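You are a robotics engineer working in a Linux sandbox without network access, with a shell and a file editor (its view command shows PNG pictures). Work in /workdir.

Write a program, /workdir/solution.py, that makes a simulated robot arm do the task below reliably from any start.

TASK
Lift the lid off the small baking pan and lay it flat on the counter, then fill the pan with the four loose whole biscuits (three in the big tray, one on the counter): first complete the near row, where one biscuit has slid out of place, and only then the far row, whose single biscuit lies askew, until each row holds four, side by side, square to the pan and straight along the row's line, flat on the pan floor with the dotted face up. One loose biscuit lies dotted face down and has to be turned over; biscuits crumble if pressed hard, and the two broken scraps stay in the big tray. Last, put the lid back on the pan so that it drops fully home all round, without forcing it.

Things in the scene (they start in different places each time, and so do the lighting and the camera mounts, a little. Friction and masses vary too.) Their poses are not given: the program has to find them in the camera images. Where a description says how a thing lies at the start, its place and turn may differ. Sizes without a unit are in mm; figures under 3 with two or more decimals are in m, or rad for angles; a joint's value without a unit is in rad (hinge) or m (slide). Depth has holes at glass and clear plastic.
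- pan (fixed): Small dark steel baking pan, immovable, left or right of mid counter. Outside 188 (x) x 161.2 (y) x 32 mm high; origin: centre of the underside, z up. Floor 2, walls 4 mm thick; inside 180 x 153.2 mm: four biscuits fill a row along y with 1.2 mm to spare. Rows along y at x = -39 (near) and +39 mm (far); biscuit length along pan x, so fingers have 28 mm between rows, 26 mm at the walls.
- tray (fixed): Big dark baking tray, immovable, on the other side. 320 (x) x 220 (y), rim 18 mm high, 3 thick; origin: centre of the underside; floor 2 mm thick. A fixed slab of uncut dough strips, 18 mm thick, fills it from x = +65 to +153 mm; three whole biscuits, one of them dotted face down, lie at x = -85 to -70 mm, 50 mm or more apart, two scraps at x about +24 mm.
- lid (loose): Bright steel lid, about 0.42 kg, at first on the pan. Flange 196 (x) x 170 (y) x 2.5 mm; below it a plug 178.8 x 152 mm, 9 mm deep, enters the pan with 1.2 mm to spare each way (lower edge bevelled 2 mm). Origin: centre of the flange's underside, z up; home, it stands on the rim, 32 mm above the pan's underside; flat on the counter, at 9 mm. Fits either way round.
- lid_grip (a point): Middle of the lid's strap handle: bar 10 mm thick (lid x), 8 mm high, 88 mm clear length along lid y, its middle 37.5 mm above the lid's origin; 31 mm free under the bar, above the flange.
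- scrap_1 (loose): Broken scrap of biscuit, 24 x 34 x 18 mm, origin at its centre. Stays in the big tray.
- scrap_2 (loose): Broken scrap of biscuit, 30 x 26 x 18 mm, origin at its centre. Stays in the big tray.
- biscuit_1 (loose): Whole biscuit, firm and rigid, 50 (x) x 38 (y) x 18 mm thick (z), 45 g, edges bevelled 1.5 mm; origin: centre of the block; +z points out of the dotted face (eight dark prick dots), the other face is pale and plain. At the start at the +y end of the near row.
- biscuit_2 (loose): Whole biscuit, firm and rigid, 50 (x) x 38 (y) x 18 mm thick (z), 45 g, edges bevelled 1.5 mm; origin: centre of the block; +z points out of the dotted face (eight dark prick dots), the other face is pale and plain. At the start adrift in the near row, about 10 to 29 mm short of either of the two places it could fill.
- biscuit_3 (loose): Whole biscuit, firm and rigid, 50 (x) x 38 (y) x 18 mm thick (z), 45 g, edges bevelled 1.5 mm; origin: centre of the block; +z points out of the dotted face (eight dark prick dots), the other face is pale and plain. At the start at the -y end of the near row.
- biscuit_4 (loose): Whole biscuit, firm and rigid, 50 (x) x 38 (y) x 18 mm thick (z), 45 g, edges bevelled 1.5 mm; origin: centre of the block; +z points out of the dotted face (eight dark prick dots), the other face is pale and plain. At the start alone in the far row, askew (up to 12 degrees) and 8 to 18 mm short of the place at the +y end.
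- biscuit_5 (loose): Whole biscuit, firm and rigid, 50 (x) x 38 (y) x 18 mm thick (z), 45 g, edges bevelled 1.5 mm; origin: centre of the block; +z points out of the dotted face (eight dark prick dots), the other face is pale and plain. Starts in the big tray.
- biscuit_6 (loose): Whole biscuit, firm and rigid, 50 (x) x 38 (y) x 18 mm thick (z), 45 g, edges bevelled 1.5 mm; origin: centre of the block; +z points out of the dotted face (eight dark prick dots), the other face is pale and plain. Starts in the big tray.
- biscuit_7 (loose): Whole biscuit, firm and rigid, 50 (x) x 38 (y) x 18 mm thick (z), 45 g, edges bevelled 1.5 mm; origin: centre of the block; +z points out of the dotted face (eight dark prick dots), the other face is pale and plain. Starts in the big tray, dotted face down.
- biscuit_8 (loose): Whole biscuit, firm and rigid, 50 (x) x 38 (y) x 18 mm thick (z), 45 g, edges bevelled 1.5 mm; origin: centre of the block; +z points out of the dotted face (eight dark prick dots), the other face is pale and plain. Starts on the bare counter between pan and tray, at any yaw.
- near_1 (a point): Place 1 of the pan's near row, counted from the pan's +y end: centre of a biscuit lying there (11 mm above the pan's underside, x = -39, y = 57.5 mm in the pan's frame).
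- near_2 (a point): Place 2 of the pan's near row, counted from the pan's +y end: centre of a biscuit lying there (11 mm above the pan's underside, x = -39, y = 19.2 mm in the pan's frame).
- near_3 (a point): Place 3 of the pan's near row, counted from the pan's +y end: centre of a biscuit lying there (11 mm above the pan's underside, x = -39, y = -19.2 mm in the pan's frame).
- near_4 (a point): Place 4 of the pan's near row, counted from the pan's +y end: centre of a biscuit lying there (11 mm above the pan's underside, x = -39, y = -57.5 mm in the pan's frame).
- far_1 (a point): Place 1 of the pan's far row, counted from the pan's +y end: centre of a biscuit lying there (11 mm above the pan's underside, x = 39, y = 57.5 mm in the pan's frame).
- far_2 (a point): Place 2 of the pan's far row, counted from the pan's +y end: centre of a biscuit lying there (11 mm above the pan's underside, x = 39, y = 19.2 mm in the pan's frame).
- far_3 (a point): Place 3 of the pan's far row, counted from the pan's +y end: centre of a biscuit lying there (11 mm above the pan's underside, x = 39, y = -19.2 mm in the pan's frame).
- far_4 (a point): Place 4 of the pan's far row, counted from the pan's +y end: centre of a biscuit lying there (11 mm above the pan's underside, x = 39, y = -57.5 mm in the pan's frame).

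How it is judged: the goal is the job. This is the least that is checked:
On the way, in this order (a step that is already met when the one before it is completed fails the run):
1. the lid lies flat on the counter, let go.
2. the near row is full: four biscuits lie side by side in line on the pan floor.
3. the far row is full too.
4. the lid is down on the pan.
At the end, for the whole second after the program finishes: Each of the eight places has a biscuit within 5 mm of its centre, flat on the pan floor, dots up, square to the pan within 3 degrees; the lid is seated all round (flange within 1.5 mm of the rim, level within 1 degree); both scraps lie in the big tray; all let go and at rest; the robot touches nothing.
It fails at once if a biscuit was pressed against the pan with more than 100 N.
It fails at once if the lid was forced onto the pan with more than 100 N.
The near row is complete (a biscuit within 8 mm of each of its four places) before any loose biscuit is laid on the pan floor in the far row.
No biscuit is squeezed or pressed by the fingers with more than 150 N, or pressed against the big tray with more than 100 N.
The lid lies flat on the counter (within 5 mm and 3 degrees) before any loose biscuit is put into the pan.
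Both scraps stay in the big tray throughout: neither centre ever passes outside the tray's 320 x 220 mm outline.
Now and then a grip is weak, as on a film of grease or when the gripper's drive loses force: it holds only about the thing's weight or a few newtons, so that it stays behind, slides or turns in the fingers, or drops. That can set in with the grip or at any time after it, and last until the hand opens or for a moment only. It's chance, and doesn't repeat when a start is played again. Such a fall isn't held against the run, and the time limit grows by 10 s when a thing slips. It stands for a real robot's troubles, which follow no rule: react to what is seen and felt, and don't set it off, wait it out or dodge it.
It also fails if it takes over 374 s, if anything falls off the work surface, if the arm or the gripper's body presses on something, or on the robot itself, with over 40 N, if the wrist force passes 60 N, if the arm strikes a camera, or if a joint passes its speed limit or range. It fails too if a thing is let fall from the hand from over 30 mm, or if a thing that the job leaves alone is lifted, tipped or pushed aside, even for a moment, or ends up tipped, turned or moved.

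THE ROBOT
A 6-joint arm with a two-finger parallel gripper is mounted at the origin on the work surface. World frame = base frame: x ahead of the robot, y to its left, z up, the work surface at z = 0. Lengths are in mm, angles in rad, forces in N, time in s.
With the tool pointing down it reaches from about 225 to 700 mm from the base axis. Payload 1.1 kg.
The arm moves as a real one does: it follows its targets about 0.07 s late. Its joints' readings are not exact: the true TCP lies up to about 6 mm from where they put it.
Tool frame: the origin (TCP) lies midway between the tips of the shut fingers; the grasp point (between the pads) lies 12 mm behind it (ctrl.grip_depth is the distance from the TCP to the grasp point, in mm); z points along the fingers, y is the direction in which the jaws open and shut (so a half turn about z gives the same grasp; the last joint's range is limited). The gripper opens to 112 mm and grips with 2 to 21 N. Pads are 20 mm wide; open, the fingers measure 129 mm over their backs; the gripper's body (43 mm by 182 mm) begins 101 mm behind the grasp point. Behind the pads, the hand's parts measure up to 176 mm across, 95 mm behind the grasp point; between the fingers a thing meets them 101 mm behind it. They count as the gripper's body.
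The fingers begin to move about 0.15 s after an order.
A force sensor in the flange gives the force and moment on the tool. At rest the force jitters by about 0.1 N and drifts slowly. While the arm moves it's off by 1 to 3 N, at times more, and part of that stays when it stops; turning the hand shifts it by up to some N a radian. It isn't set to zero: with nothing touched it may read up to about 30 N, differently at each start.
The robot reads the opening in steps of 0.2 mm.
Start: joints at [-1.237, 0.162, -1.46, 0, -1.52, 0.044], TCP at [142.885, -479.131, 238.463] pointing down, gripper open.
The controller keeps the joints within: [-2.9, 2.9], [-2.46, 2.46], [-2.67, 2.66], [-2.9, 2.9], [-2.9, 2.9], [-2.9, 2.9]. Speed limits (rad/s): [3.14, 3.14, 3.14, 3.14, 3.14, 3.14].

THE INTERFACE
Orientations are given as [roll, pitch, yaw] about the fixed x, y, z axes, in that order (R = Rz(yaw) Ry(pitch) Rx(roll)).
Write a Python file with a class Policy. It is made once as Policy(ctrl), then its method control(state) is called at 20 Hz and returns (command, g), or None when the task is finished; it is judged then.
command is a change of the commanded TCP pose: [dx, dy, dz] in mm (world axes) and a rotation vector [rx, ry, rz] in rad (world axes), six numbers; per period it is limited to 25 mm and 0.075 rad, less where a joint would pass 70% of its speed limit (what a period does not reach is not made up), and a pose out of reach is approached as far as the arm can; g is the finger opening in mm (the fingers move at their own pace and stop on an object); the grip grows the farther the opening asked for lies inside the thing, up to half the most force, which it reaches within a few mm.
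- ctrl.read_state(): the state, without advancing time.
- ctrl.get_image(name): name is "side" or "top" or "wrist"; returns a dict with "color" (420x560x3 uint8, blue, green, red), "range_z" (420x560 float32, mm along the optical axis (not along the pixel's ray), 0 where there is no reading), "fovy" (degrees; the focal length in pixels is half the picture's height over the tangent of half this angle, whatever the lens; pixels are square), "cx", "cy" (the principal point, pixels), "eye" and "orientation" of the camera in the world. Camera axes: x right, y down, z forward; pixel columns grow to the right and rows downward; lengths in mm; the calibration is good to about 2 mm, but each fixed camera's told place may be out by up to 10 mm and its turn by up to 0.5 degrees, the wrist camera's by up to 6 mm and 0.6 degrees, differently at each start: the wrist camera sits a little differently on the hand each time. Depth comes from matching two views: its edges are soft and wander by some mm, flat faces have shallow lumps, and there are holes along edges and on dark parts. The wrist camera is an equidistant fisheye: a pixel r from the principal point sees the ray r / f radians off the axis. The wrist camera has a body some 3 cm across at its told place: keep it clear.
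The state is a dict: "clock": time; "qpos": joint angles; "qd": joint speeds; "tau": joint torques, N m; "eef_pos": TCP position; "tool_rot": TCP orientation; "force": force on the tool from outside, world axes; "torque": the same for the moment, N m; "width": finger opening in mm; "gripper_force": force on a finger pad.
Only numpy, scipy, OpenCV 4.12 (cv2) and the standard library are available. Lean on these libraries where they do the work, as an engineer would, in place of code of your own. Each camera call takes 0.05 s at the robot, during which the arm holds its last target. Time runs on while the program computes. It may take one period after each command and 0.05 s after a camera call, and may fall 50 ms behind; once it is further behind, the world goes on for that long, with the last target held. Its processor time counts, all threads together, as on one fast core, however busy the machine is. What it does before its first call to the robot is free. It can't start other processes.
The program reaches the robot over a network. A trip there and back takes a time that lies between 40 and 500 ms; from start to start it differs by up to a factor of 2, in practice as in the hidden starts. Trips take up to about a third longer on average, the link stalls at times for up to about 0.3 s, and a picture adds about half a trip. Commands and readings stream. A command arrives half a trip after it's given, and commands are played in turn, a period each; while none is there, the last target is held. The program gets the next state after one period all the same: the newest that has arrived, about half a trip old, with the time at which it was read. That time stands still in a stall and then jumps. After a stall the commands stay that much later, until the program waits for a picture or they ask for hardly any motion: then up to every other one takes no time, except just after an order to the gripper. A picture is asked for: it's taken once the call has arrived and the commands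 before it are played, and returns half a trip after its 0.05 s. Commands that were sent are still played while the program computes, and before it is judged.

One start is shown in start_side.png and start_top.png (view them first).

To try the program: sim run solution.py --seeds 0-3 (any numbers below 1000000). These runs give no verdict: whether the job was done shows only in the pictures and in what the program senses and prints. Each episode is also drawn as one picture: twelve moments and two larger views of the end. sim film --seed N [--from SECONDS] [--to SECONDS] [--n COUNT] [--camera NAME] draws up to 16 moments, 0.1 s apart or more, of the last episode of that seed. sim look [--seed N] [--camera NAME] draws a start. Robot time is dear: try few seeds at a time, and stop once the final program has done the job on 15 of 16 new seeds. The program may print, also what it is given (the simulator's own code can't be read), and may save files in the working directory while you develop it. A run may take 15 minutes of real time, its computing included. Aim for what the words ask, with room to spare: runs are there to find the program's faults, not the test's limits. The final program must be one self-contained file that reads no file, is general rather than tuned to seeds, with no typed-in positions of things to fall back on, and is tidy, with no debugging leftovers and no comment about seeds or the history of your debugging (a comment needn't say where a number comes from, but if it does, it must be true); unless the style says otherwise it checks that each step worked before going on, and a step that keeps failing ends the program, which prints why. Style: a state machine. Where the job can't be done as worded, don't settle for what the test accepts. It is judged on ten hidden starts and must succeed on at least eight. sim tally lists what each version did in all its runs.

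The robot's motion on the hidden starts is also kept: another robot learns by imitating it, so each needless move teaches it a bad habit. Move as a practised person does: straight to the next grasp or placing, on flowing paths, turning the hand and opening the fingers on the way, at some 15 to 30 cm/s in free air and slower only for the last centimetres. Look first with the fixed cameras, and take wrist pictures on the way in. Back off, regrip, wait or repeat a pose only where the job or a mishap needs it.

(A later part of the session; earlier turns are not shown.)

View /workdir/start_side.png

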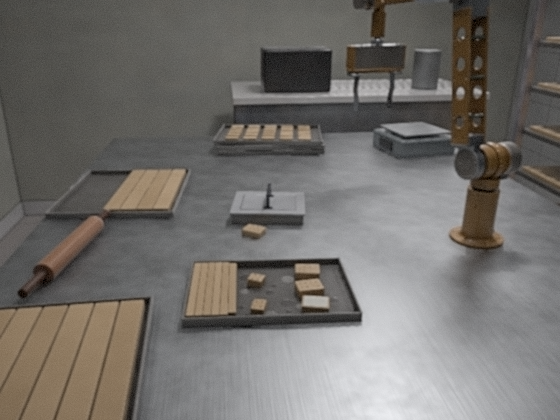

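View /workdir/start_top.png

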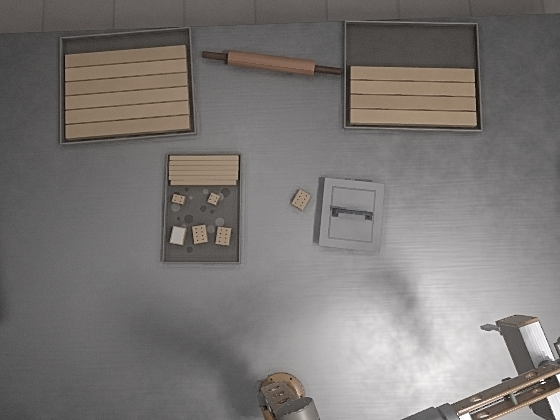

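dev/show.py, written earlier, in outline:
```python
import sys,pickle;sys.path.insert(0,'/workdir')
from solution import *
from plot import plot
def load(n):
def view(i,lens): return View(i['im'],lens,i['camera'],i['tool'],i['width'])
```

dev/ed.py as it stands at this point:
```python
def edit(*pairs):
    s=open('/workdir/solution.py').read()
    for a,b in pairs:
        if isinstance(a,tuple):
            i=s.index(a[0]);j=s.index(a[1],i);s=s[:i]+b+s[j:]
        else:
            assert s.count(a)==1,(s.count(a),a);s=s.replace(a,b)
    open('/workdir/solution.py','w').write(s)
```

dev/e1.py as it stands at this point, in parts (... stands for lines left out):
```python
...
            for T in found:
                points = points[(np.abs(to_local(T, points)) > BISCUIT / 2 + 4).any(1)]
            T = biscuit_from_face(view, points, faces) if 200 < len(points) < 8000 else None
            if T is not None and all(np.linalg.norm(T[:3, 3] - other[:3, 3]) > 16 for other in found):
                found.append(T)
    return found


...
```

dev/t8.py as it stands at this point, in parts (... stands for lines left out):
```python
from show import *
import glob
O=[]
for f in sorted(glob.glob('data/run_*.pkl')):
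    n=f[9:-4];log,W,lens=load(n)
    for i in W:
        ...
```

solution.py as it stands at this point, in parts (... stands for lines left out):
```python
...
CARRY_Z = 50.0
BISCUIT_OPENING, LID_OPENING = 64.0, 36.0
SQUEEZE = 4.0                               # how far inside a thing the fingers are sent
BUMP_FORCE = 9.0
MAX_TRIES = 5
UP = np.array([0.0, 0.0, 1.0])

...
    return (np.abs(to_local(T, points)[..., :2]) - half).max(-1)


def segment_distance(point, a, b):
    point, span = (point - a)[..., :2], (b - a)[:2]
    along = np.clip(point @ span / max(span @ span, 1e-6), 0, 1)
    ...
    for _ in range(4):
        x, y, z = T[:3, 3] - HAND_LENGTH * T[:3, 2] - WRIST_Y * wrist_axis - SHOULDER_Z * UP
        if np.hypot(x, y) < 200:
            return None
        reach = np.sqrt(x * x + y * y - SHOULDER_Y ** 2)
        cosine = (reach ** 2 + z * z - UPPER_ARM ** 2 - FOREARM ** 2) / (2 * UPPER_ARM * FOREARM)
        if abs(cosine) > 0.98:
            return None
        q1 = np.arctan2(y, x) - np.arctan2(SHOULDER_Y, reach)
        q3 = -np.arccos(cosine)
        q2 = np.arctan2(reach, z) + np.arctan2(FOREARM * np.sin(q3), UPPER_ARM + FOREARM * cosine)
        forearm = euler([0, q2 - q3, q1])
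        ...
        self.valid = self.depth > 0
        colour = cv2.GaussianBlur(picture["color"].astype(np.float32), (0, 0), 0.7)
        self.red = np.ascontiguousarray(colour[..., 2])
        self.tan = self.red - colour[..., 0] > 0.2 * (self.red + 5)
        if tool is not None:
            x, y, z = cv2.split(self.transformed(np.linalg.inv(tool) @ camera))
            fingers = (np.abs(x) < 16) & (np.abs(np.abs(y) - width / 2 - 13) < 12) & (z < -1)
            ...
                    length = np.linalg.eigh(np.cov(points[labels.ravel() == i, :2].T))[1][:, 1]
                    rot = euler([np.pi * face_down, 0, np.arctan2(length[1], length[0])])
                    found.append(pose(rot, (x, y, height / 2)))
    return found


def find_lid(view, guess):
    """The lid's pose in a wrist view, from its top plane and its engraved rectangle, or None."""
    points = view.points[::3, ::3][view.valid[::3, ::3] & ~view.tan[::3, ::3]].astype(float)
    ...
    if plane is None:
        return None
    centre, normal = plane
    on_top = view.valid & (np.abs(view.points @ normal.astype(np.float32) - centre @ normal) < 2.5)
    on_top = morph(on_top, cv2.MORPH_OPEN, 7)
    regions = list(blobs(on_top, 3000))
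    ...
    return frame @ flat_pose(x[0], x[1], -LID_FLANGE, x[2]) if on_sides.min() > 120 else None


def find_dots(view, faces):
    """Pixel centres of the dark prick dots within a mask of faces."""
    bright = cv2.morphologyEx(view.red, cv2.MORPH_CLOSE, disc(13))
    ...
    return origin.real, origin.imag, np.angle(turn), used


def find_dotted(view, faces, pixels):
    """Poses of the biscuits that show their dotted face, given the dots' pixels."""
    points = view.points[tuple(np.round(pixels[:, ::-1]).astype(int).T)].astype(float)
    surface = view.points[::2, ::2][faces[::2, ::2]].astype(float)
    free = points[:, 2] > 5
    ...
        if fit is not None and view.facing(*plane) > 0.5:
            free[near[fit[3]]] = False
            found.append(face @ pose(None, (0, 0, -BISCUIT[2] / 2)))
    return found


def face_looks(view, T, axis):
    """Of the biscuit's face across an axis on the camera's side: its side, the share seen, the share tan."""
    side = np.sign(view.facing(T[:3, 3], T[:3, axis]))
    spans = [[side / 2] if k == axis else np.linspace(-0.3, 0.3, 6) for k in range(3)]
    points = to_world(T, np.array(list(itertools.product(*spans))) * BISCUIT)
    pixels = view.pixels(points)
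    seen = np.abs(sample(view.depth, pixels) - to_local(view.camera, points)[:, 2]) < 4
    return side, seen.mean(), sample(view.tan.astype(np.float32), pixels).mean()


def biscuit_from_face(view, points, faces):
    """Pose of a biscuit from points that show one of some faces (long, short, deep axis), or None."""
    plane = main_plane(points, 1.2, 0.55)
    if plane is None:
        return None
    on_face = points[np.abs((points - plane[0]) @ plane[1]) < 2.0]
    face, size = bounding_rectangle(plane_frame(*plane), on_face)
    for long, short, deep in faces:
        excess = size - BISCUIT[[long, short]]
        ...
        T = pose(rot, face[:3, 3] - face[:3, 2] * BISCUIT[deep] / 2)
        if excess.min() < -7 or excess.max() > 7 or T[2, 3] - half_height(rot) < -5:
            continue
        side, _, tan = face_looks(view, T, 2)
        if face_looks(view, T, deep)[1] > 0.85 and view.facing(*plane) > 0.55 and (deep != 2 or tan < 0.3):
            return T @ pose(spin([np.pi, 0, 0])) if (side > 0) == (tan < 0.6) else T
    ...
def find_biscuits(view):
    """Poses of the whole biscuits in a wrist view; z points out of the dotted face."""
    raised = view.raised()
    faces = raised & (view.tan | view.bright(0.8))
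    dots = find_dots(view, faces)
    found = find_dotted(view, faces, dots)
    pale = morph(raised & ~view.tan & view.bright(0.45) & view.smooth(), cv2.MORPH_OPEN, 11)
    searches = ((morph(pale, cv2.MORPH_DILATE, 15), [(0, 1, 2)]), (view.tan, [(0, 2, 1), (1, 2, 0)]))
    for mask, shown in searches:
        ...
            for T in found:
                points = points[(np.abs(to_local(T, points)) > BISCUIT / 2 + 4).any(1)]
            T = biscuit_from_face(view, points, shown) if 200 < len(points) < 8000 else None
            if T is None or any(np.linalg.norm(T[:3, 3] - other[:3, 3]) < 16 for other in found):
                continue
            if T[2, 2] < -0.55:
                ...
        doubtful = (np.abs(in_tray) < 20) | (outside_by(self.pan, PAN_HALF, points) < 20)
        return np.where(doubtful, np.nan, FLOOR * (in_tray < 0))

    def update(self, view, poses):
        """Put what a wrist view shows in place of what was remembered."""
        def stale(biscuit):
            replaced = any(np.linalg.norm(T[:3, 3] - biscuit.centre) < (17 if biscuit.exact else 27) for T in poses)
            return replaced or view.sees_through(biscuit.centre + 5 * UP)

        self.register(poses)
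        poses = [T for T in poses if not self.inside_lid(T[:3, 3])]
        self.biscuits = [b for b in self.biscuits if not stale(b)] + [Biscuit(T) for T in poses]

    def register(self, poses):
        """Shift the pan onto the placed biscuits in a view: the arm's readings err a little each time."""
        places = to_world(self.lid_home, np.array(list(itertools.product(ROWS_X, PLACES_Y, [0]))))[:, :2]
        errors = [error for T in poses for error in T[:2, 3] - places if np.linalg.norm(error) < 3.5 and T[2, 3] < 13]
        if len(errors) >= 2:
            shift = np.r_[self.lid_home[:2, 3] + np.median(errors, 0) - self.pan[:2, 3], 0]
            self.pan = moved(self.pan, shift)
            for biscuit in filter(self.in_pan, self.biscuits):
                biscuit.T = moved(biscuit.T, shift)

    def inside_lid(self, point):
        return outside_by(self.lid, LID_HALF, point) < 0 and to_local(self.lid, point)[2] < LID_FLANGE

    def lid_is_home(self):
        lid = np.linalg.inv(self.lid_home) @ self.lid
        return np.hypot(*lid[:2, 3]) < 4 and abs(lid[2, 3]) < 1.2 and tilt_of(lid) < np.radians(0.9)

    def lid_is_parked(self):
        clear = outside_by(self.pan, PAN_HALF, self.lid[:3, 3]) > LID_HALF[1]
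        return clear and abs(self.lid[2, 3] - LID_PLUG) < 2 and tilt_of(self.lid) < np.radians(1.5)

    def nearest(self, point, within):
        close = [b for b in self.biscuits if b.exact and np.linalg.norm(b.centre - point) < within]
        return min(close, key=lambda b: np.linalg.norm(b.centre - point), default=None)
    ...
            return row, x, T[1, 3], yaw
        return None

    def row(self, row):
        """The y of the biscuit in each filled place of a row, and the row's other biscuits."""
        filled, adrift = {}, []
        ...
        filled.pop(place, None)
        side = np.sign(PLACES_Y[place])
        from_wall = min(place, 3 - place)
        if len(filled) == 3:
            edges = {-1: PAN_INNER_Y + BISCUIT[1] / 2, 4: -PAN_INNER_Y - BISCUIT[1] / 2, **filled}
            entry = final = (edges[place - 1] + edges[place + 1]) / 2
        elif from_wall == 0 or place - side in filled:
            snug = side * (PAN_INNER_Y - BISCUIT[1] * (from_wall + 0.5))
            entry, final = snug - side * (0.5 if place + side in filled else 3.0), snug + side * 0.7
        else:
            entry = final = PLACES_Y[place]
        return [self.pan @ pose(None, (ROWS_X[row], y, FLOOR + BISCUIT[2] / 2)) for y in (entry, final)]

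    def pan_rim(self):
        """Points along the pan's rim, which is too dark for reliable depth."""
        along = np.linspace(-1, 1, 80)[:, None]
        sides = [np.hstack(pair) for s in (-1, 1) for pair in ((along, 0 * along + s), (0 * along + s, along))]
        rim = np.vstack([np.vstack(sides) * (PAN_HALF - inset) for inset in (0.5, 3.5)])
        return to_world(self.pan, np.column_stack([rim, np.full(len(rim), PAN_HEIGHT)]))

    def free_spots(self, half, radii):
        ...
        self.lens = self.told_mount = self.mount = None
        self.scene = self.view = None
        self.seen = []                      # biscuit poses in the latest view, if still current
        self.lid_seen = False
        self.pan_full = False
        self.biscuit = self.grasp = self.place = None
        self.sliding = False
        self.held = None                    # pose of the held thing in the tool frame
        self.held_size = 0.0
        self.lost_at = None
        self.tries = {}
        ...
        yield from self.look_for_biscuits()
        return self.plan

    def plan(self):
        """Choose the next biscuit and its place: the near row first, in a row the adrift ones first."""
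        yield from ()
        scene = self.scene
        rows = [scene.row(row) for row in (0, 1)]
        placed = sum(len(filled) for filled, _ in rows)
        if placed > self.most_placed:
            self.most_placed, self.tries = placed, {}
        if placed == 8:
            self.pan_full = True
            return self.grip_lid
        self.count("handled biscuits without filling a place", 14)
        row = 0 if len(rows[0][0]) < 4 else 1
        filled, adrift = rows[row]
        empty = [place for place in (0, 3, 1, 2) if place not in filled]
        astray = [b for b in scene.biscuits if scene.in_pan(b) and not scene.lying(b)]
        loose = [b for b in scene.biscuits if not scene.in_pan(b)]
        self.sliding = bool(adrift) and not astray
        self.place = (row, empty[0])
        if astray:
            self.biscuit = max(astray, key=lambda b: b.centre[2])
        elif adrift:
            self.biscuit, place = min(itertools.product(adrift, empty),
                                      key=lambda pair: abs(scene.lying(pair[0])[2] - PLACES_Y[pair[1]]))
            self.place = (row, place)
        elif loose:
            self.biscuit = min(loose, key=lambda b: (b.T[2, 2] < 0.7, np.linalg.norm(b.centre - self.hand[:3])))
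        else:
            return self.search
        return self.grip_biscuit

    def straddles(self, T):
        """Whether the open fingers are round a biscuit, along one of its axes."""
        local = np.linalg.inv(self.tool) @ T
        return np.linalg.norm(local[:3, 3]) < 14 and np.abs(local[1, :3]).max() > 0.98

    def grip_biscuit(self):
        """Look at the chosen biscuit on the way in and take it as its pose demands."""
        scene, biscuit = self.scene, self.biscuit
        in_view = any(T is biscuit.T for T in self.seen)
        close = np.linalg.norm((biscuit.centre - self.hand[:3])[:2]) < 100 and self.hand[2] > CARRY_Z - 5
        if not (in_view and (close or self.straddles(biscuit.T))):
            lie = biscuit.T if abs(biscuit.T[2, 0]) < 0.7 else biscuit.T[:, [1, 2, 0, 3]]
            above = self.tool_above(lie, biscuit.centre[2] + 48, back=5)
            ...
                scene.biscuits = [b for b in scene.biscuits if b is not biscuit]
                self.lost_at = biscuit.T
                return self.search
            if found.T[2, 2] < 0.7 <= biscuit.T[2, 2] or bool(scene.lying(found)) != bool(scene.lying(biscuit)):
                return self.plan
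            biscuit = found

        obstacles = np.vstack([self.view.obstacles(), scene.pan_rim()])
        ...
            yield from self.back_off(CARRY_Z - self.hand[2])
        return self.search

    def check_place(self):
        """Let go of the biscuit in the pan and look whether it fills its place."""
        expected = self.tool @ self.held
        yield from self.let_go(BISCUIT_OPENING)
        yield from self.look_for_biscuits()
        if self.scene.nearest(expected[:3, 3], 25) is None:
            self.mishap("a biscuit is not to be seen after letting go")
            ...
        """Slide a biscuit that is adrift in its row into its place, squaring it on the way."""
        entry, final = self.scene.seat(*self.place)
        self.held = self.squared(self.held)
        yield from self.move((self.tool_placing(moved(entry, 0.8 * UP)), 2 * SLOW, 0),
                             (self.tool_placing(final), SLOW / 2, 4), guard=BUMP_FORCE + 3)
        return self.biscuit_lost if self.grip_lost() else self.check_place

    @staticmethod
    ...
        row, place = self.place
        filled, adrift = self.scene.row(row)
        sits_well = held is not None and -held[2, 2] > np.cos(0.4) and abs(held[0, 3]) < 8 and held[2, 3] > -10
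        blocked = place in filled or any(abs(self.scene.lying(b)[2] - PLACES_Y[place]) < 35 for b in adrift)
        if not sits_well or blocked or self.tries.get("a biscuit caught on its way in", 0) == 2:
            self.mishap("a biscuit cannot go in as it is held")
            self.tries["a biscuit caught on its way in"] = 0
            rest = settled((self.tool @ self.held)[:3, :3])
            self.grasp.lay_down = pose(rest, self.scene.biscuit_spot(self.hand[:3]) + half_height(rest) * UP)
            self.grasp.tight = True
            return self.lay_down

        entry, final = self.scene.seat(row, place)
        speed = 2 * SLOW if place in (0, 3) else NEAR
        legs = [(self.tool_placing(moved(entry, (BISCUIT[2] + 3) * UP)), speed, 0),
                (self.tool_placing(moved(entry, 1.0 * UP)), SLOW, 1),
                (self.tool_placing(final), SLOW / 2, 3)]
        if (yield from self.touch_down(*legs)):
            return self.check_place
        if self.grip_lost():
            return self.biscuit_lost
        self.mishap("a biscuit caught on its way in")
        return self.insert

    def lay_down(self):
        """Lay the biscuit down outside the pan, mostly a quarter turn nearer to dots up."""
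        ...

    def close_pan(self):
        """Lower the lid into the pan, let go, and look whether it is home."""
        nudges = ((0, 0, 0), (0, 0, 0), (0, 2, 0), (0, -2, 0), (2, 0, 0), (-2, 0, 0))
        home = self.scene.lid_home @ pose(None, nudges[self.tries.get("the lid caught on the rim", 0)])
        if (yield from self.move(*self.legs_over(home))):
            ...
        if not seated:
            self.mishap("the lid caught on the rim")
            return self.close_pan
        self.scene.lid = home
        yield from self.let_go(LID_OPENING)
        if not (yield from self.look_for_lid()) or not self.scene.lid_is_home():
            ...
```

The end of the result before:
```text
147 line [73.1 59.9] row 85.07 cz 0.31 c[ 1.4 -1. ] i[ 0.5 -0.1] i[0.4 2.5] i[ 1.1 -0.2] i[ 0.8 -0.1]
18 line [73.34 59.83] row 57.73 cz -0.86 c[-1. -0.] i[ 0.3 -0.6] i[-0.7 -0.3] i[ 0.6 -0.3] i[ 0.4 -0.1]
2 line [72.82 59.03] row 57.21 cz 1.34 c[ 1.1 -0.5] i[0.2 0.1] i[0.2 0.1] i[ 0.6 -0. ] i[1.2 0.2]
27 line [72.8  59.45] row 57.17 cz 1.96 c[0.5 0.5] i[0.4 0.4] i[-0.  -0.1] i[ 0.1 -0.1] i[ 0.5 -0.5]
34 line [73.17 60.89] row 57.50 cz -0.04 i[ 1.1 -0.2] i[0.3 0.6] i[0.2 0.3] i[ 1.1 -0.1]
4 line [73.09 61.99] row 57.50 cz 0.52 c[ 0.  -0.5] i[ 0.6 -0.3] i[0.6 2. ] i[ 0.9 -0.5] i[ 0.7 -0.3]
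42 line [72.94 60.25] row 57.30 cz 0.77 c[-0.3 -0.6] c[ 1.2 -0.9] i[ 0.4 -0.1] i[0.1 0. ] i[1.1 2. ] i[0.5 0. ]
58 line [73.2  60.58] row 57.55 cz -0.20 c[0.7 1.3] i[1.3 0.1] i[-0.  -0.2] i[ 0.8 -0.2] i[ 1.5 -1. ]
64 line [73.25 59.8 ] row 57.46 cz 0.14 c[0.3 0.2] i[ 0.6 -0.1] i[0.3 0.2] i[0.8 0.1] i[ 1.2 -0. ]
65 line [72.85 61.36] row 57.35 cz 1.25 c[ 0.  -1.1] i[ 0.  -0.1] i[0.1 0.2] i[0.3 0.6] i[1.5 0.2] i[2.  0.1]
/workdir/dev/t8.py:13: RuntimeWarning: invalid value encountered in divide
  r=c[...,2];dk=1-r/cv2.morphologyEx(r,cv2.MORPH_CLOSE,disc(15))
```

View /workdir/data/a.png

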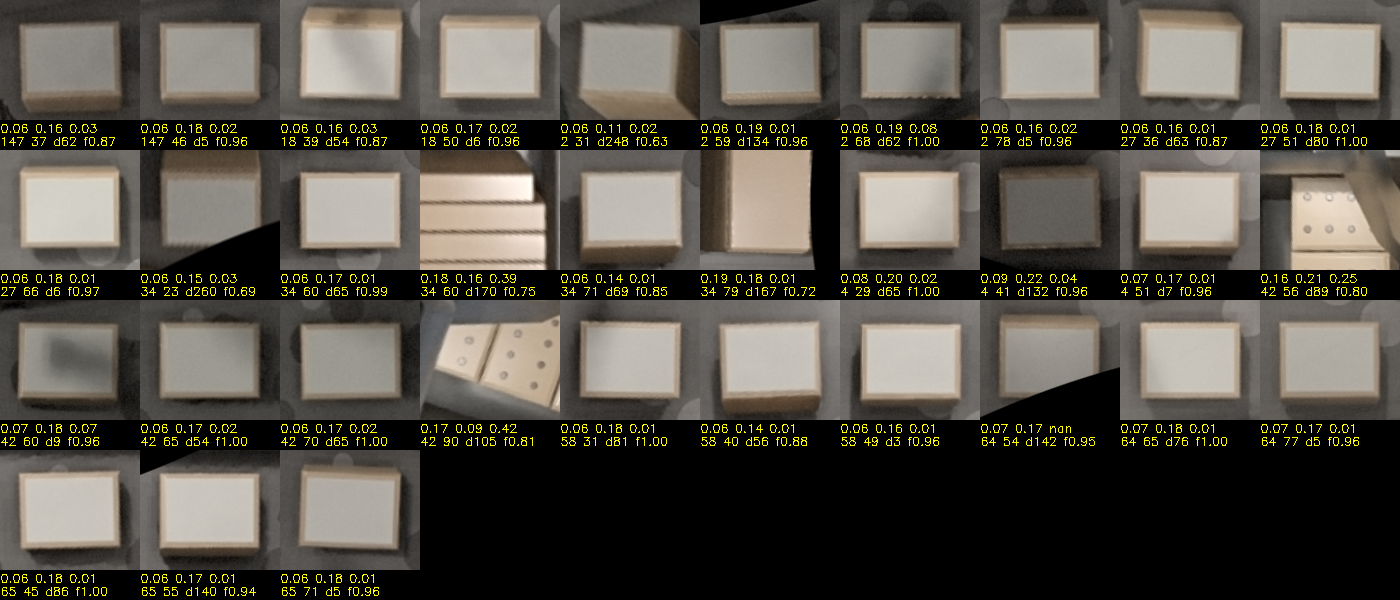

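```bash
cd /workdir; cat > dev/t9.py <<'E'
from show import *
rows=[]
for n in sys.argv[1:]:
    log,W,lens=load(n);E=[];Z=[];F=[];Q=[]
    for w in W:
        if w['step'] in('insert','close_pan') and w['held'] is not None:
            j=w['k']
            while log[j][3]==w['step'] and log[j][2]==log[w['k']][2]:j+=1
            if j-w['k']<15: continue
            seg=log[w['k']+1:j+3];ref=seg[14][1]
            for l in seg:
                E.append(np.clip(np.r_[(l[0]['eef_pos']-ref[:3])@w['pan'][:3,:2],(l[1][:3]-ref[:3])@w['pan'][:3,:2]],-4,4));Z.append([l[0]['eef_pos'][2]/10,*(l[0]['force']-seg[0][0]['force'])])
            E+=[np.zeros(4)]*6;Z+=[np.zeros(4)]*6
    plot('data/b.png',np.arange(len(E))*.05,[(n+' x y xc yc',E),('z/10 F',Z)],H=200);rows.append(cv2.imread('data/b.png'))
cv2.imwrite('data/b.png',np.vstack(rows))
E
python3 dev/t9.py 147 42 58 2
```

View /workdir/data/b.png

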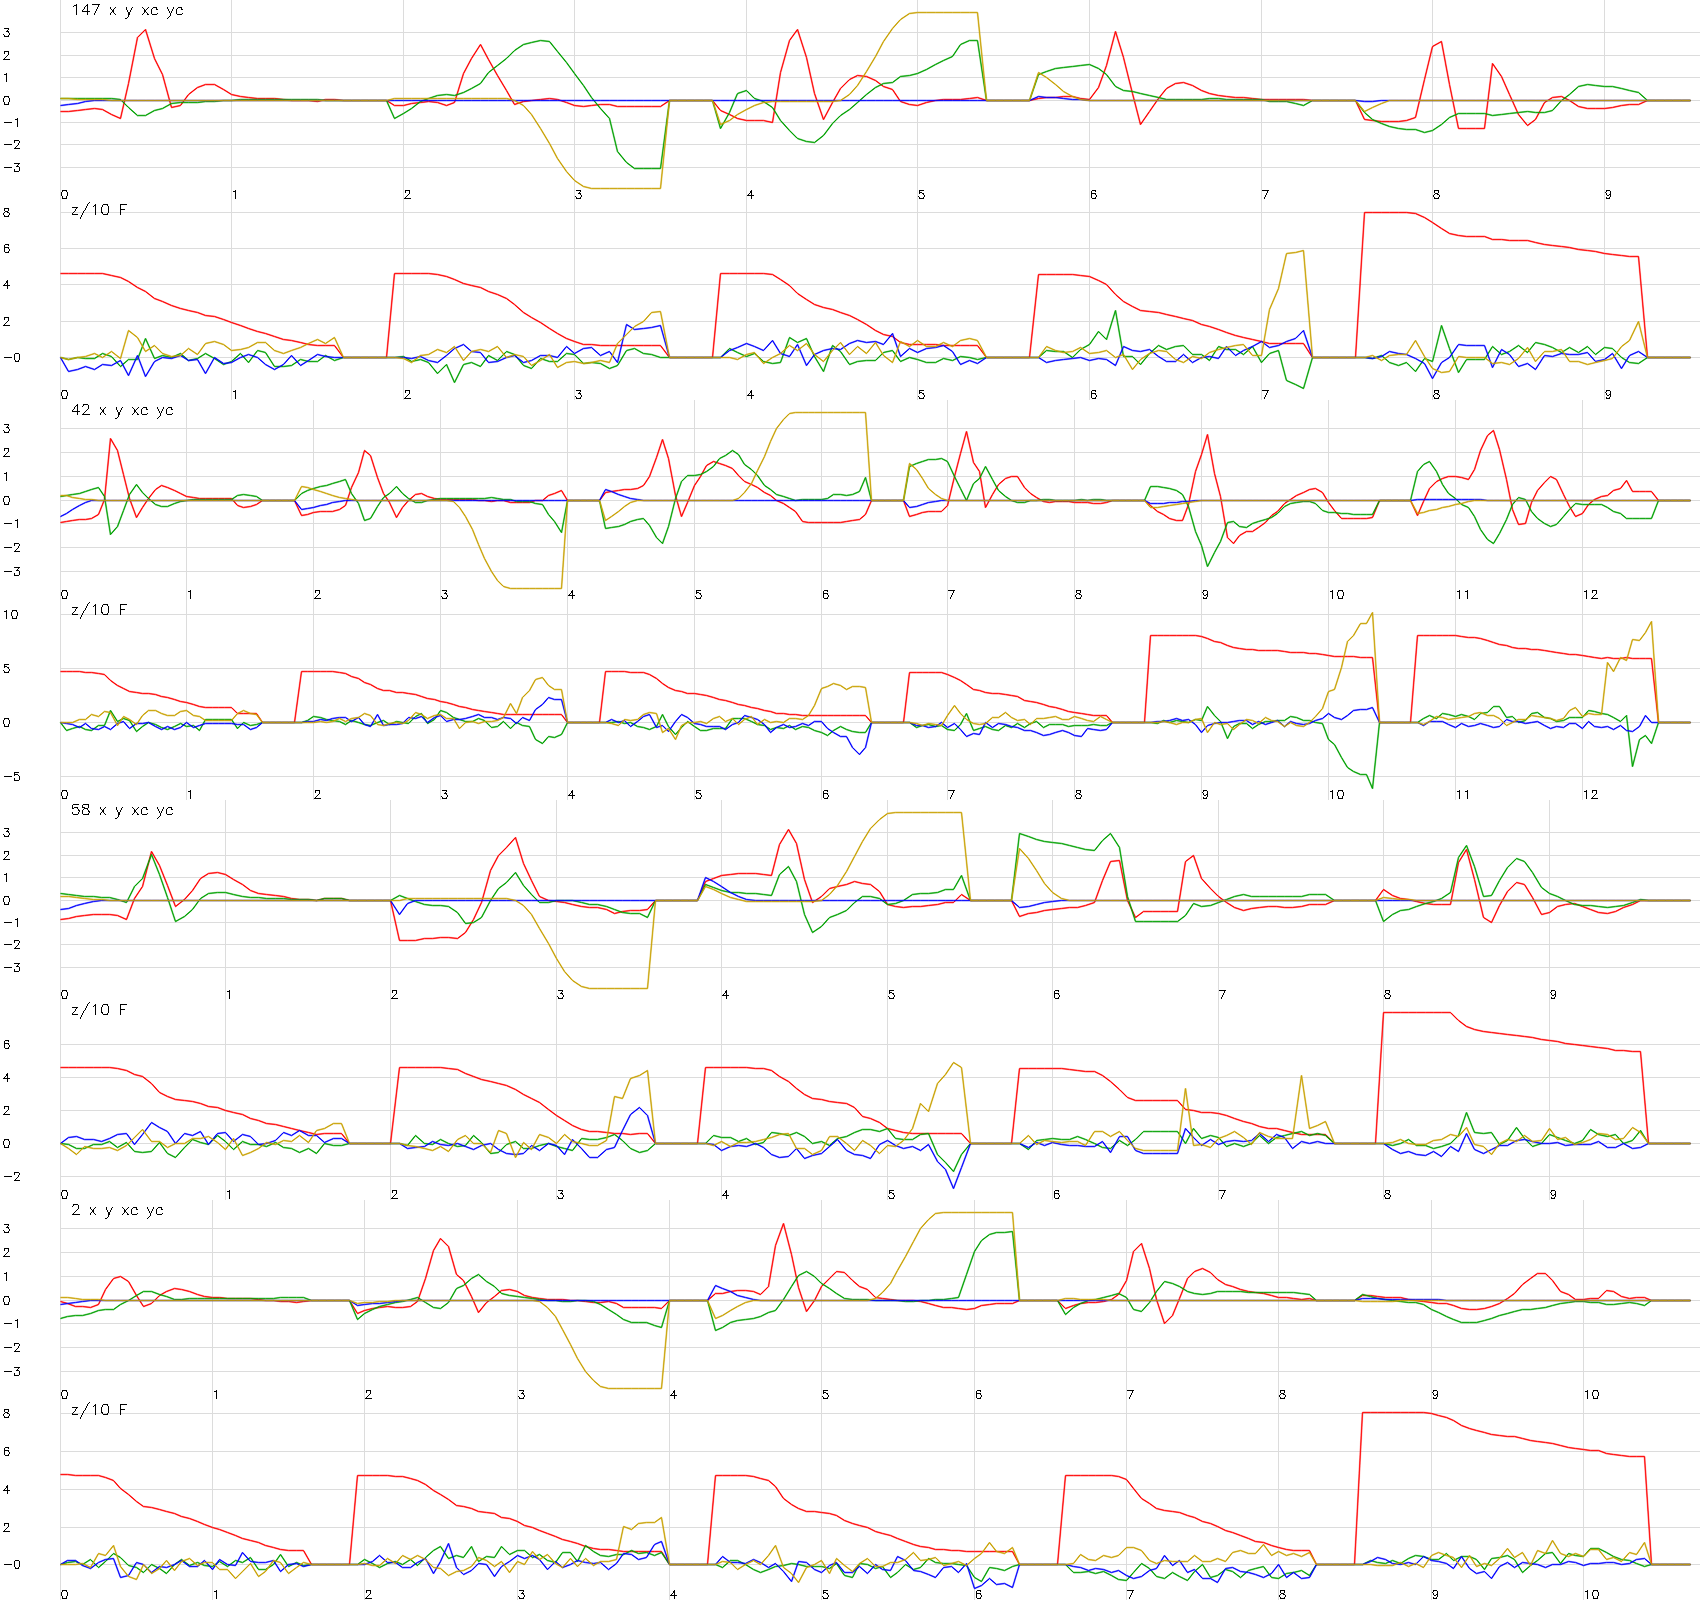

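```bash
cd /workdir; cat > dev/e6.py <<'E'
from ed import edit
edit(
("        self.tan = self.red - colour[..., 0] > 0.2 * (self.red + 5)\n","        self.warmth = (self.red - colour[..., 0]) / (self.red + 5)\n        self.tan = self.warmth > 0.2\n"),
(("    on_top = view.valid & (np.abs","def find_dots"),'''    on_top = view.raised() & (np.abs(view.points @ normal.astype(np.float32) - centre @ normal) < 2.5)
    on_top = morph(on_top, cv2.MORPH_OPEN, 9)
    regions = list(blobs(on_top, 3000))
    if not regions:
        return None
    rows, cols = (np.concatenate(index) for index in zip(*regions))
    outline, size = bounding_rectangle(plane_frame(*plane), view.points[rows[::3], cols[::3]])
    origin = guess[:3, 3] - normal * ((guess[:3, 3] - centre) @ normal)
    frames = [facing_like(outline, guess), pose(spin(swing(guess[:3, 2], normal)) @ guess[:3, :3], origin)]
    if np.abs(size - 2 * LID_HALF).max() > 14:
        frames.reverse()
    fits = (fit_engraving(view, frame, on_top) for frame in frames)
    return next((lid for lid in fits if lid is not None), None)


def fit_engraving(view, frame, on_top):
    """The lid's pose from its engraved rectangle, sought round a frame on its top, or None."""
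    margin = 40
    half = np.round(LID_LINE).astype(int) + 10
    grid = np.dstack(np.meshgrid(*(np.arange(-h - margin, h + margin + 1.0) for h in half)))
    pixels = view.pixels(to_world(frame, np.dstack([grid, 0 * grid[..., 0]]))).astype(np.float32)
    flat = cv2.remap(view.red, pixels, None, cv2.INTER_LINEAR)
    usable = morph(cv2.remap(on_top.astype(np.uint8), pixels, None, cv2.INTER_NEAREST), cv2.MORPH_ERODE, 5)
    groove = np.clip(cv2.morphologyEx(flat, cv2.MORPH_BLACKHAT, disc(9)) / (flat + 5) - 0.04, 0, 0.1) * usable
    xy, weight = grid[groove > 0], groove[groove > 0]

    def local(x):
        return (xy - x[:2]) @ spin(UP * x[2])[:2, :2]

    def off_line(x):
        return (np.abs(local(x)) - LID_LINE).max(1)

    def match(yaw):
        template = np.zeros(2 * half[::-1] + 1, np.float32)
        corners = cv2.boxPoints((half.tolist(), (2 * LID_LINE).tolist(), np.degrees(yaw)))
        cv2.polylines(template, [np.round(corners).astype(np.int32)], True, 1.0, 3)
        _, score, _, at = cv2.minMaxLoc(cv2.matchTemplate(groove.astype(np.float32), template, cv2.TM_CCORR))
        return score, at[0] - margin, at[1] - margin, yaw

    x = np.array(max(match(yaw) for yaw in np.radians(np.arange(-6, 7, 2)))[1:])
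    for band in (5.0, 3.5):
        close = np.abs(off_line(x)) < band
        xy, weight = xy[close], weight[close]
        if len(xy) < 500:
            return None
        x = least_squares(lambda x: off_line(x) * np.sqrt(weight), x, x_scale=[1, 1, 0.01]).x
    on_sides = np.concatenate([(side * local(x) > LID_LINE - 3).sum(0) for side in (1, -1)])
    return frame @ flat_pose(x[0], x[1], -LID_FLANGE, x[2]) if (on_sides > 90).sum() >= 3 else None


'''),
(("def face_looks","def biscuit_from_face"),'''def face_looks(view, T, axis):
    """Of a biscuit's face across an axis, on the camera's side: its side, the share seen, its warmth."""
    side = np.sign(view.facing(T[:3, 3], T[:3, axis]))
    spans = [[side / 2] if k == axis else np.linspace(-0.3, 0.3, 6) for k in range(3)]
    points = to_world(T, np.array(list(itertools.product(*spans))) * BISCUIT)
    pixels = view.pixels(points)
    seen = np.abs(sample(view.depth, pixels) - to_local(view.camera, points)[:, 2]) < 4
    return side, seen.mean(), np.median(sample(view.warmth, pixels))


def border_warmth(view, T, side):
    """Warmth of colour along the border of a biscuit's large face, which is tan round the pale one."""
    points = np.column_stack([outline_points(BISCUIT[:2] / 2 - 1.7, 12), np.full(48, side * BISCUIT[2] / 2)])
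    return np.percentile(sample(view.warmth, view.pixels(to_world(T, points))), 40)


'''),
(("        side, _, tan = face_looks","    return None\n\n\ndef find_biscuits"),'''        if face_looks(view, T, deep)[1] < 0.85 or view.facing(*plane) < 0.55:
            continue
        side, _, warmth = face_looks(view, T, 2)
        if deep != 2 or warmth < min(0.13, border_warmth(view, T, side) - 0.04):
            return T @ pose(spin([np.pi, 0, 0])) if (side > 0) == (warmth < 0.22) else T
'''),
(("            if T is None or any(np.linalg","    return found\n\n\n# ----"),'''            if T is not None and all(np.linalg.norm(T[:3, 3] - other[:3, 3]) > 16 for other in found):
                found.append(T)
'''),
('''    faces = raised & (view.tan | view.bright(0.8))
    dots = find_dots(view, faces)
    found = find_dotted(view, faces, dots)
''','''    found = find_dotted(view, raised & (view.tan | view.bright(0.8)))
'''),
('''def find_dotted(view, faces, pixels):
    """Poses of the biscuits that show their dotted face, given the dots' pixels."""
''','''def find_dotted(view, faces):
    """Poses of the biscuits that show their dotted face within a mask of faces."""
    pixels = find_dots(view, faces)
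'''),
('''def segment_distance''','''def outline_points(half, per_side):
    """Points along the sides of a rectangle."""
    along, edge = np.linspace(-1, 1, per_side), np.ones(per_side)
    return np.vstack([np.column_stack(pair) for s in (-1, 1) for pair in ((along, s * edge), (s * edge, along))]) * half


def segment_distance'''),
(("        along = np.linspace(-1, 1, 80)","        return to_world(self.pan, np.column_stack([rim"),'''        rim = np.vstack([outline_points(PAN_HALF - inset, 80) for inset in (0.5, 3.5)])
'''),
(("    def update(self, view, poses)","    def inside_lid"),'''    def update(self, view, poses):
        """Put what a wrist view shows in place of what was remembered, unless it is seen from afar."""
        def same(T, biscuit):
            return np.linalg.norm(T[:3, 3] - biscuit.centre) < (17 if biscuit.exact else 27)

        def afar(point):
            return np.linalg.norm((point - view.tool[:3, 3])[:2]) > 150

        def stale(biscuit):
            gone = not afar(biscuit.centre) and view.sees_through(biscuit.centre + 5 * UP)
            return gone or any(same(T, biscuit) for T in poses)

        poses = [T for T in poses if not self.inside_lid(T[:3, 3])
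                 and not (afar(T[:3, 3]) and any(b.exact and same(T, b) for b in self.biscuits))]
        self.register(poses)
        self.biscuits = [b for b in self.biscuits if not stale(b)] + [Biscuit(T) for T in poses]

    def register(self, poses):
        """Shift the pan onto the placed biscuits in a view: the arm's readings err a little each time."""
        errors, count = [], 0
        for T, x, (place, y) in itertools.product(poses, ROWS_X, enumerate(PLACES_Y)):
            error = (T[:3, 3] - to_world(self.lid_home, np.array([x, y, 0])))[:2]
            if np.linalg.norm(error) < 3.5 and T[2, 3] < 13:
                errors += [error] * (2 if place in (0, 3) else 1)       # those at a wall count double
                count += 1
        if count >= 2:
            shift = np.r_[self.lid_home[:2, 3] + np.median(errors, 0) - self.pan[:2, 3], 0]
            self.pan = moved(self.pan, shift)
            for biscuit in filter(self.in_pan, self.biscuits):
                biscuit.T = moved(biscuit.T, shift)

'''),
(("    def row(self, row)","    def pan_rim"),'''    def along_row(self, biscuit):
        return to_local(self.pan, biscuit.centre)[1]

    def row(self, row):
        """The biscuit in each filled place of a row, and the row's other biscuits."""
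        filled, adrift = {}, []
        for biscuit in self.biscuits:
            lying = self.lying(biscuit)
            if lying and lying[0] == row:
                _, x, y, yaw = lying
                place = int(np.abs(np.subtract(PLACES_Y, y)).argmin())
                if abs(x) < 2.5 and abs(y - PLACES_Y[place]) < 2.5 and abs(yaw) < np.radians(2):
                    filled[place] = biscuit
                else:
                    adrift.append(biscuit)
        return filled, adrift

    def stops(self, row):
        """The y of a row's placed biscuits by place, with the end walls as places -1 and 4."""
        wall = PAN_INNER_Y + BISCUIT[1] / 2
        return {-1: wall, 4: -wall} | {place: self.along_row(b) for place, b in self.row(row)[0].items()}

    def slackest(self, row):
        """For a row of three: the place whose biscuit is least snug, and whether it narrows the gap."""
        y = self.stops(row)
        gap, = set(range(4)) - set(y)
        slack = {p: abs(y[p] - y[p - 1 if p < gap else p + 1]) - BISCUIT[1] for p in range(4) if p != gap}
        place = max(slack, key=slack.get)
        return place, slack[place] > 1.3 or y[gap - 1] - y[gap + 1] - 2 * BISCUIT[1] < -0.5

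    def seat(self, row, place):
        """The poses in which a biscuit enters a place and in which it is let go.

        The last of a row goes in midway between its neighbours. The others go in with some
        room and are then pushed snugly towards an end wall, if nothing is missing on that side.
        """
        y = self.stops(row)
        y.pop(place, None)
        entry = final = PLACES_Y[place]
        if len(y) == 5:
            entry = final = (y[place - 1] + y[place + 1]) / 2
        else:
            for side, between in ((1, range(place)), (-1, range(place + 1, 4))):
                if all(p in y for p in between):
                    snug = side * (PAN_INNER_Y - BISCUIT[1] * (len(between) + 0.5))
                    entry, final = snug - side * (0.5 if place + side in y else 3.0), snug + side * 1.2
        return [self.pan @ pose(None, (ROWS_X[row], at, FLOOR + BISCUIT[2] / 2)) for at in (entry, final)]

'''),
(("    def plan(self)","    def straddles"),'''    def plan(self):
        """Go on to the next biscuit, or to the lid once both rows are full."""
        yield from ()
        placed = sum(len(self.scene.row(row)[0]) for row in (0, 1))
        if placed > self.most_placed:
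            self.most_placed, self.tries = placed, {}
        if placed == 8:
            self.pan_full = True
            return self.grip_lid
        self.count("handled biscuits without filling a place", 14)
        self.biscuit, self.place, self.sliding = self.next_job()
        return self.search if self.biscuit is None else self.grip_biscuit

    def next_job(self):
        """(biscuit, place, whether to slide it): the near row first, and in a row what is adrift first."""
        scene = self.scene
        row = 0 if len(scene.row(0)[0]) < 4 else 1
        filled, adrift = scene.row(row)
        empty = [place for place in (0, 3, 1, 2) if place not in filled]
        astray = [b for b in scene.biscuits if scene.in_pan(b) and not scene.lying(b)]
        loose = [b for b in scene.biscuits if not scene.in_pan(b) and np.linalg.norm(b.centre) < 720]
        if not empty:
            return None, None, False
        if astray:
            return max(astray, key=lambda b: b.centre[2]), (row, empty[0]), False
        if adrift:
            biscuit, place = min(itertools.product(adrift, empty),
                                 key=lambda pair: abs(scene.along_row(pair[0]) - PLACES_Y[pair[1]]))
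            return biscuit, (row, place), True
        if self.gap_too_narrow(row):
            place = scene.slackest(row)[0]
            return filled[place], (row, place), True
        best = min(loose, key=lambda b: (b.T[2, 2] < 0.7, np.linalg.norm(b.centre - self.hand[:3])), default=None)
        return best, (row, empty[0]), False

    def gap_too_narrow(self, row):
        """Whether a row of three has to be closed up before the last biscuit can go in."""
        if len(self.scene.row(row)[0]) != 3:
            return False
        return self.catches >= 2 or (self.scene.slackest(row)[1] and self.tries.get("slid a biscuit", 0) < 3)

'''),
("        self.sliding = False\n","        self.sliding = False\n        self.catches = 0                    # times in a row that a biscuit caught on its way in\n"),
('''            if found.T[2, 2] < 0.7 <= biscuit.T[2, 2] or bool(scene.lying(found)) != bool(scene.lying(biscuit)):
                return self.plan
''','''            if self.next_job() != (found, self.place, self.sliding):
                return self.plan
'''),
('''        yield from self.move((self.tool_placing(moved(entry, 0.8 * UP)), 2 * SLOW, 0),
                             (self.tool_placing(final), SLOW / 2, 4), guard=BUMP_FORCE + 3)
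''','''        self.count("slid a biscuit", 8)
        yield from self.move((moved(self.tool, HOVER * UP), SLOW, 0),
                             (self.tool_placing(moved(entry, HOVER * UP)), 2 * SLOW, 3),
                             *self.legs_to_seat(final), guard=BUMP_FORCE + 3)
'''),
('''    def check_place(self):''','''    def legs_to_seat(self, final):
        """Legs that push the held biscuit along the row just off the floor and then set it down."""
        return [(self.tool_placing(moved(final, HOVER * UP)), SLOW / 2, 3), (self.tool_placing(final), SLOW / 2, 0)]

    def check_place(self):'''),
("        expected = self.tool @ self.held\n","        expected = self.tool @ self.held\n        self.catches = 0\n"),
("BUMP_FORCE = 9.0\n","HOVER = 2.5                                 # a biscuit's height above the floor while it is pushed\nBUMP_FORCE = 9.0\n"),
(("        blocked = place in filled or","            rest = settled((self.tool"),'''        blocked = place in filled or any(abs(self.scene.along_row(b) - PLACES_Y[place]) < 35 for b in adrift)
        if not sits_well or blocked or self.gap_too_narrow(row):
            self.mishap("a biscuit cannot go in yet and is laid aside")
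'''),
(("        speed = 2 * SLOW if place in","        if (yield from self.touch_down(*legs))"),'''        if len(filled) == 3:
            legs = [(self.tool_placing(final), SLOW, 0)]
        else:
            legs = [(self.tool_placing(moved(entry, HOVER * UP)), 1.5 * SLOW, 0), *self.legs_to_seat(final)]
'''),
('''        self.mishap("a biscuit caught on its way in")
''','''        self.mishap("a biscuit caught on its way in")
        self.catches += 1
'''),
(("        nudges = ((0, 0, 0)","        self.scene.lid = home"),'''        home = moved(self.scene.lid_home, self.lid_nudge)
        if (yield from self.move(*self.legs_over(home))):
            yield from self.look_for_lid()
        if self.grip_lost():
            return self.lid_lost
        hanging = self.state["force"]
        seated = yield from self.touch_down((self.tool_placing(home), SLOW * 0.6, 0))
        if self.grip_lost():
            return self.lid_lost
        push = self.state["force"] - hanging
        if not seated or (self.state["eef_pos"][2] > self.command[2] + 3 and push[2] > 6):
            self.mishap("the lid caught on the rim")
            self.lid_nudge = self.lid_nudge / 2 + unit(push * [1, 1, 0])
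            return self.close_pan
'''),
("        self.lid_seen = False\n        self.pan_full","        self.lid_seen = False\n        self.lid_nudge = np.zeros(3)        # where the rim pushed the lid when it caught\n        self.pan_full"),
)
E
python3 dev/e6.py; python3 dev/t8.py 2>/dev/null; cat > dev/t10.py <<'E'
from show import *
import glob,time
for f in sorted(glob.glob('data/run_*.pkl')):
    n=f[9:-4];log,W,lens=load(n);o=[]
    for i in W:
        if 'lid' in i['step'] or i['step']=='close_pan':
            v=view(i,lens);g=v.tool@i['held'] if i['held'] is not None else i['lid'];t=time.time();L=find_lid(v,g)
            o.append('NONE' if L is None else '%.1f/%.0f(%.0fms)'%(np.linalg.norm((L-g)[:3,3]),np.degrees(tilt_of(L)),1000*(time.time()-t)))
    print(n,*o)
E
python3 dev/t10.py
```

View /workdir/data/a.png

```text
147 9.3/0(40ms) 1.8/0(31ms) 0.1/0(30ms) 0.8/0(32ms) 0.7/0(32ms)
18 5.3/0(30ms) 2.0/0(30ms) 0.9/0(27ms) 0.6/0(32ms) 0.8/0(30ms)
2 10.1/0(35ms) 23.5/0(30ms) 34.9/25(29ms) 34.8/25(29ms) 35.0/25(27ms) 35.0/25(29ms) 35.1/25(27ms) 35.1/25(28ms) 1.6/0(31ms) 0.8/0(29ms) 22.9/0(29ms) 0.3/0(31ms) 0.3/0(32ms)
27 8.9/0(29ms) 1.5/0(31ms) 0.1/0(29ms) 0.3/0(30ms) 0.3/0(30ms)
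34 9.6/0(28ms) 33.4/4(29ms) 0.5/0(30ms)
4 7.6/0(28ms) 1.1/0(30ms) 0.2/0(29ms) 0.4/0(29ms) 0.4/0(30ms)
42 10.9/0(28ms) 3.0/0(29ms) 32.4/12(29ms) 1.1/0(28ms) 0.1/0(29ms) 33.6/12(27ms) 0.6/1(31ms) 4.0/2(29ms) 0.5/0(30ms) 0.5/0(31ms)
58 5.7/0(28ms) 1.3/0(30ms) 0.2/0(27ms) 0.4/0(27ms) 0.4/0(29ms)
64 14.0/0(33ms) 37.2/4(29ms) 19.5/1(30ms) 0.4/0(31ms) 0.1/0(29ms) 0.4/0(30ms) 0.4/0(30ms)
65 8.9/0(31ms) 1.0/0(32ms) 0.2/0(32ms) 0.5/0(32ms) 0.8/0(31ms) 0.3/0(32ms) 0.5/0(30ms)
```

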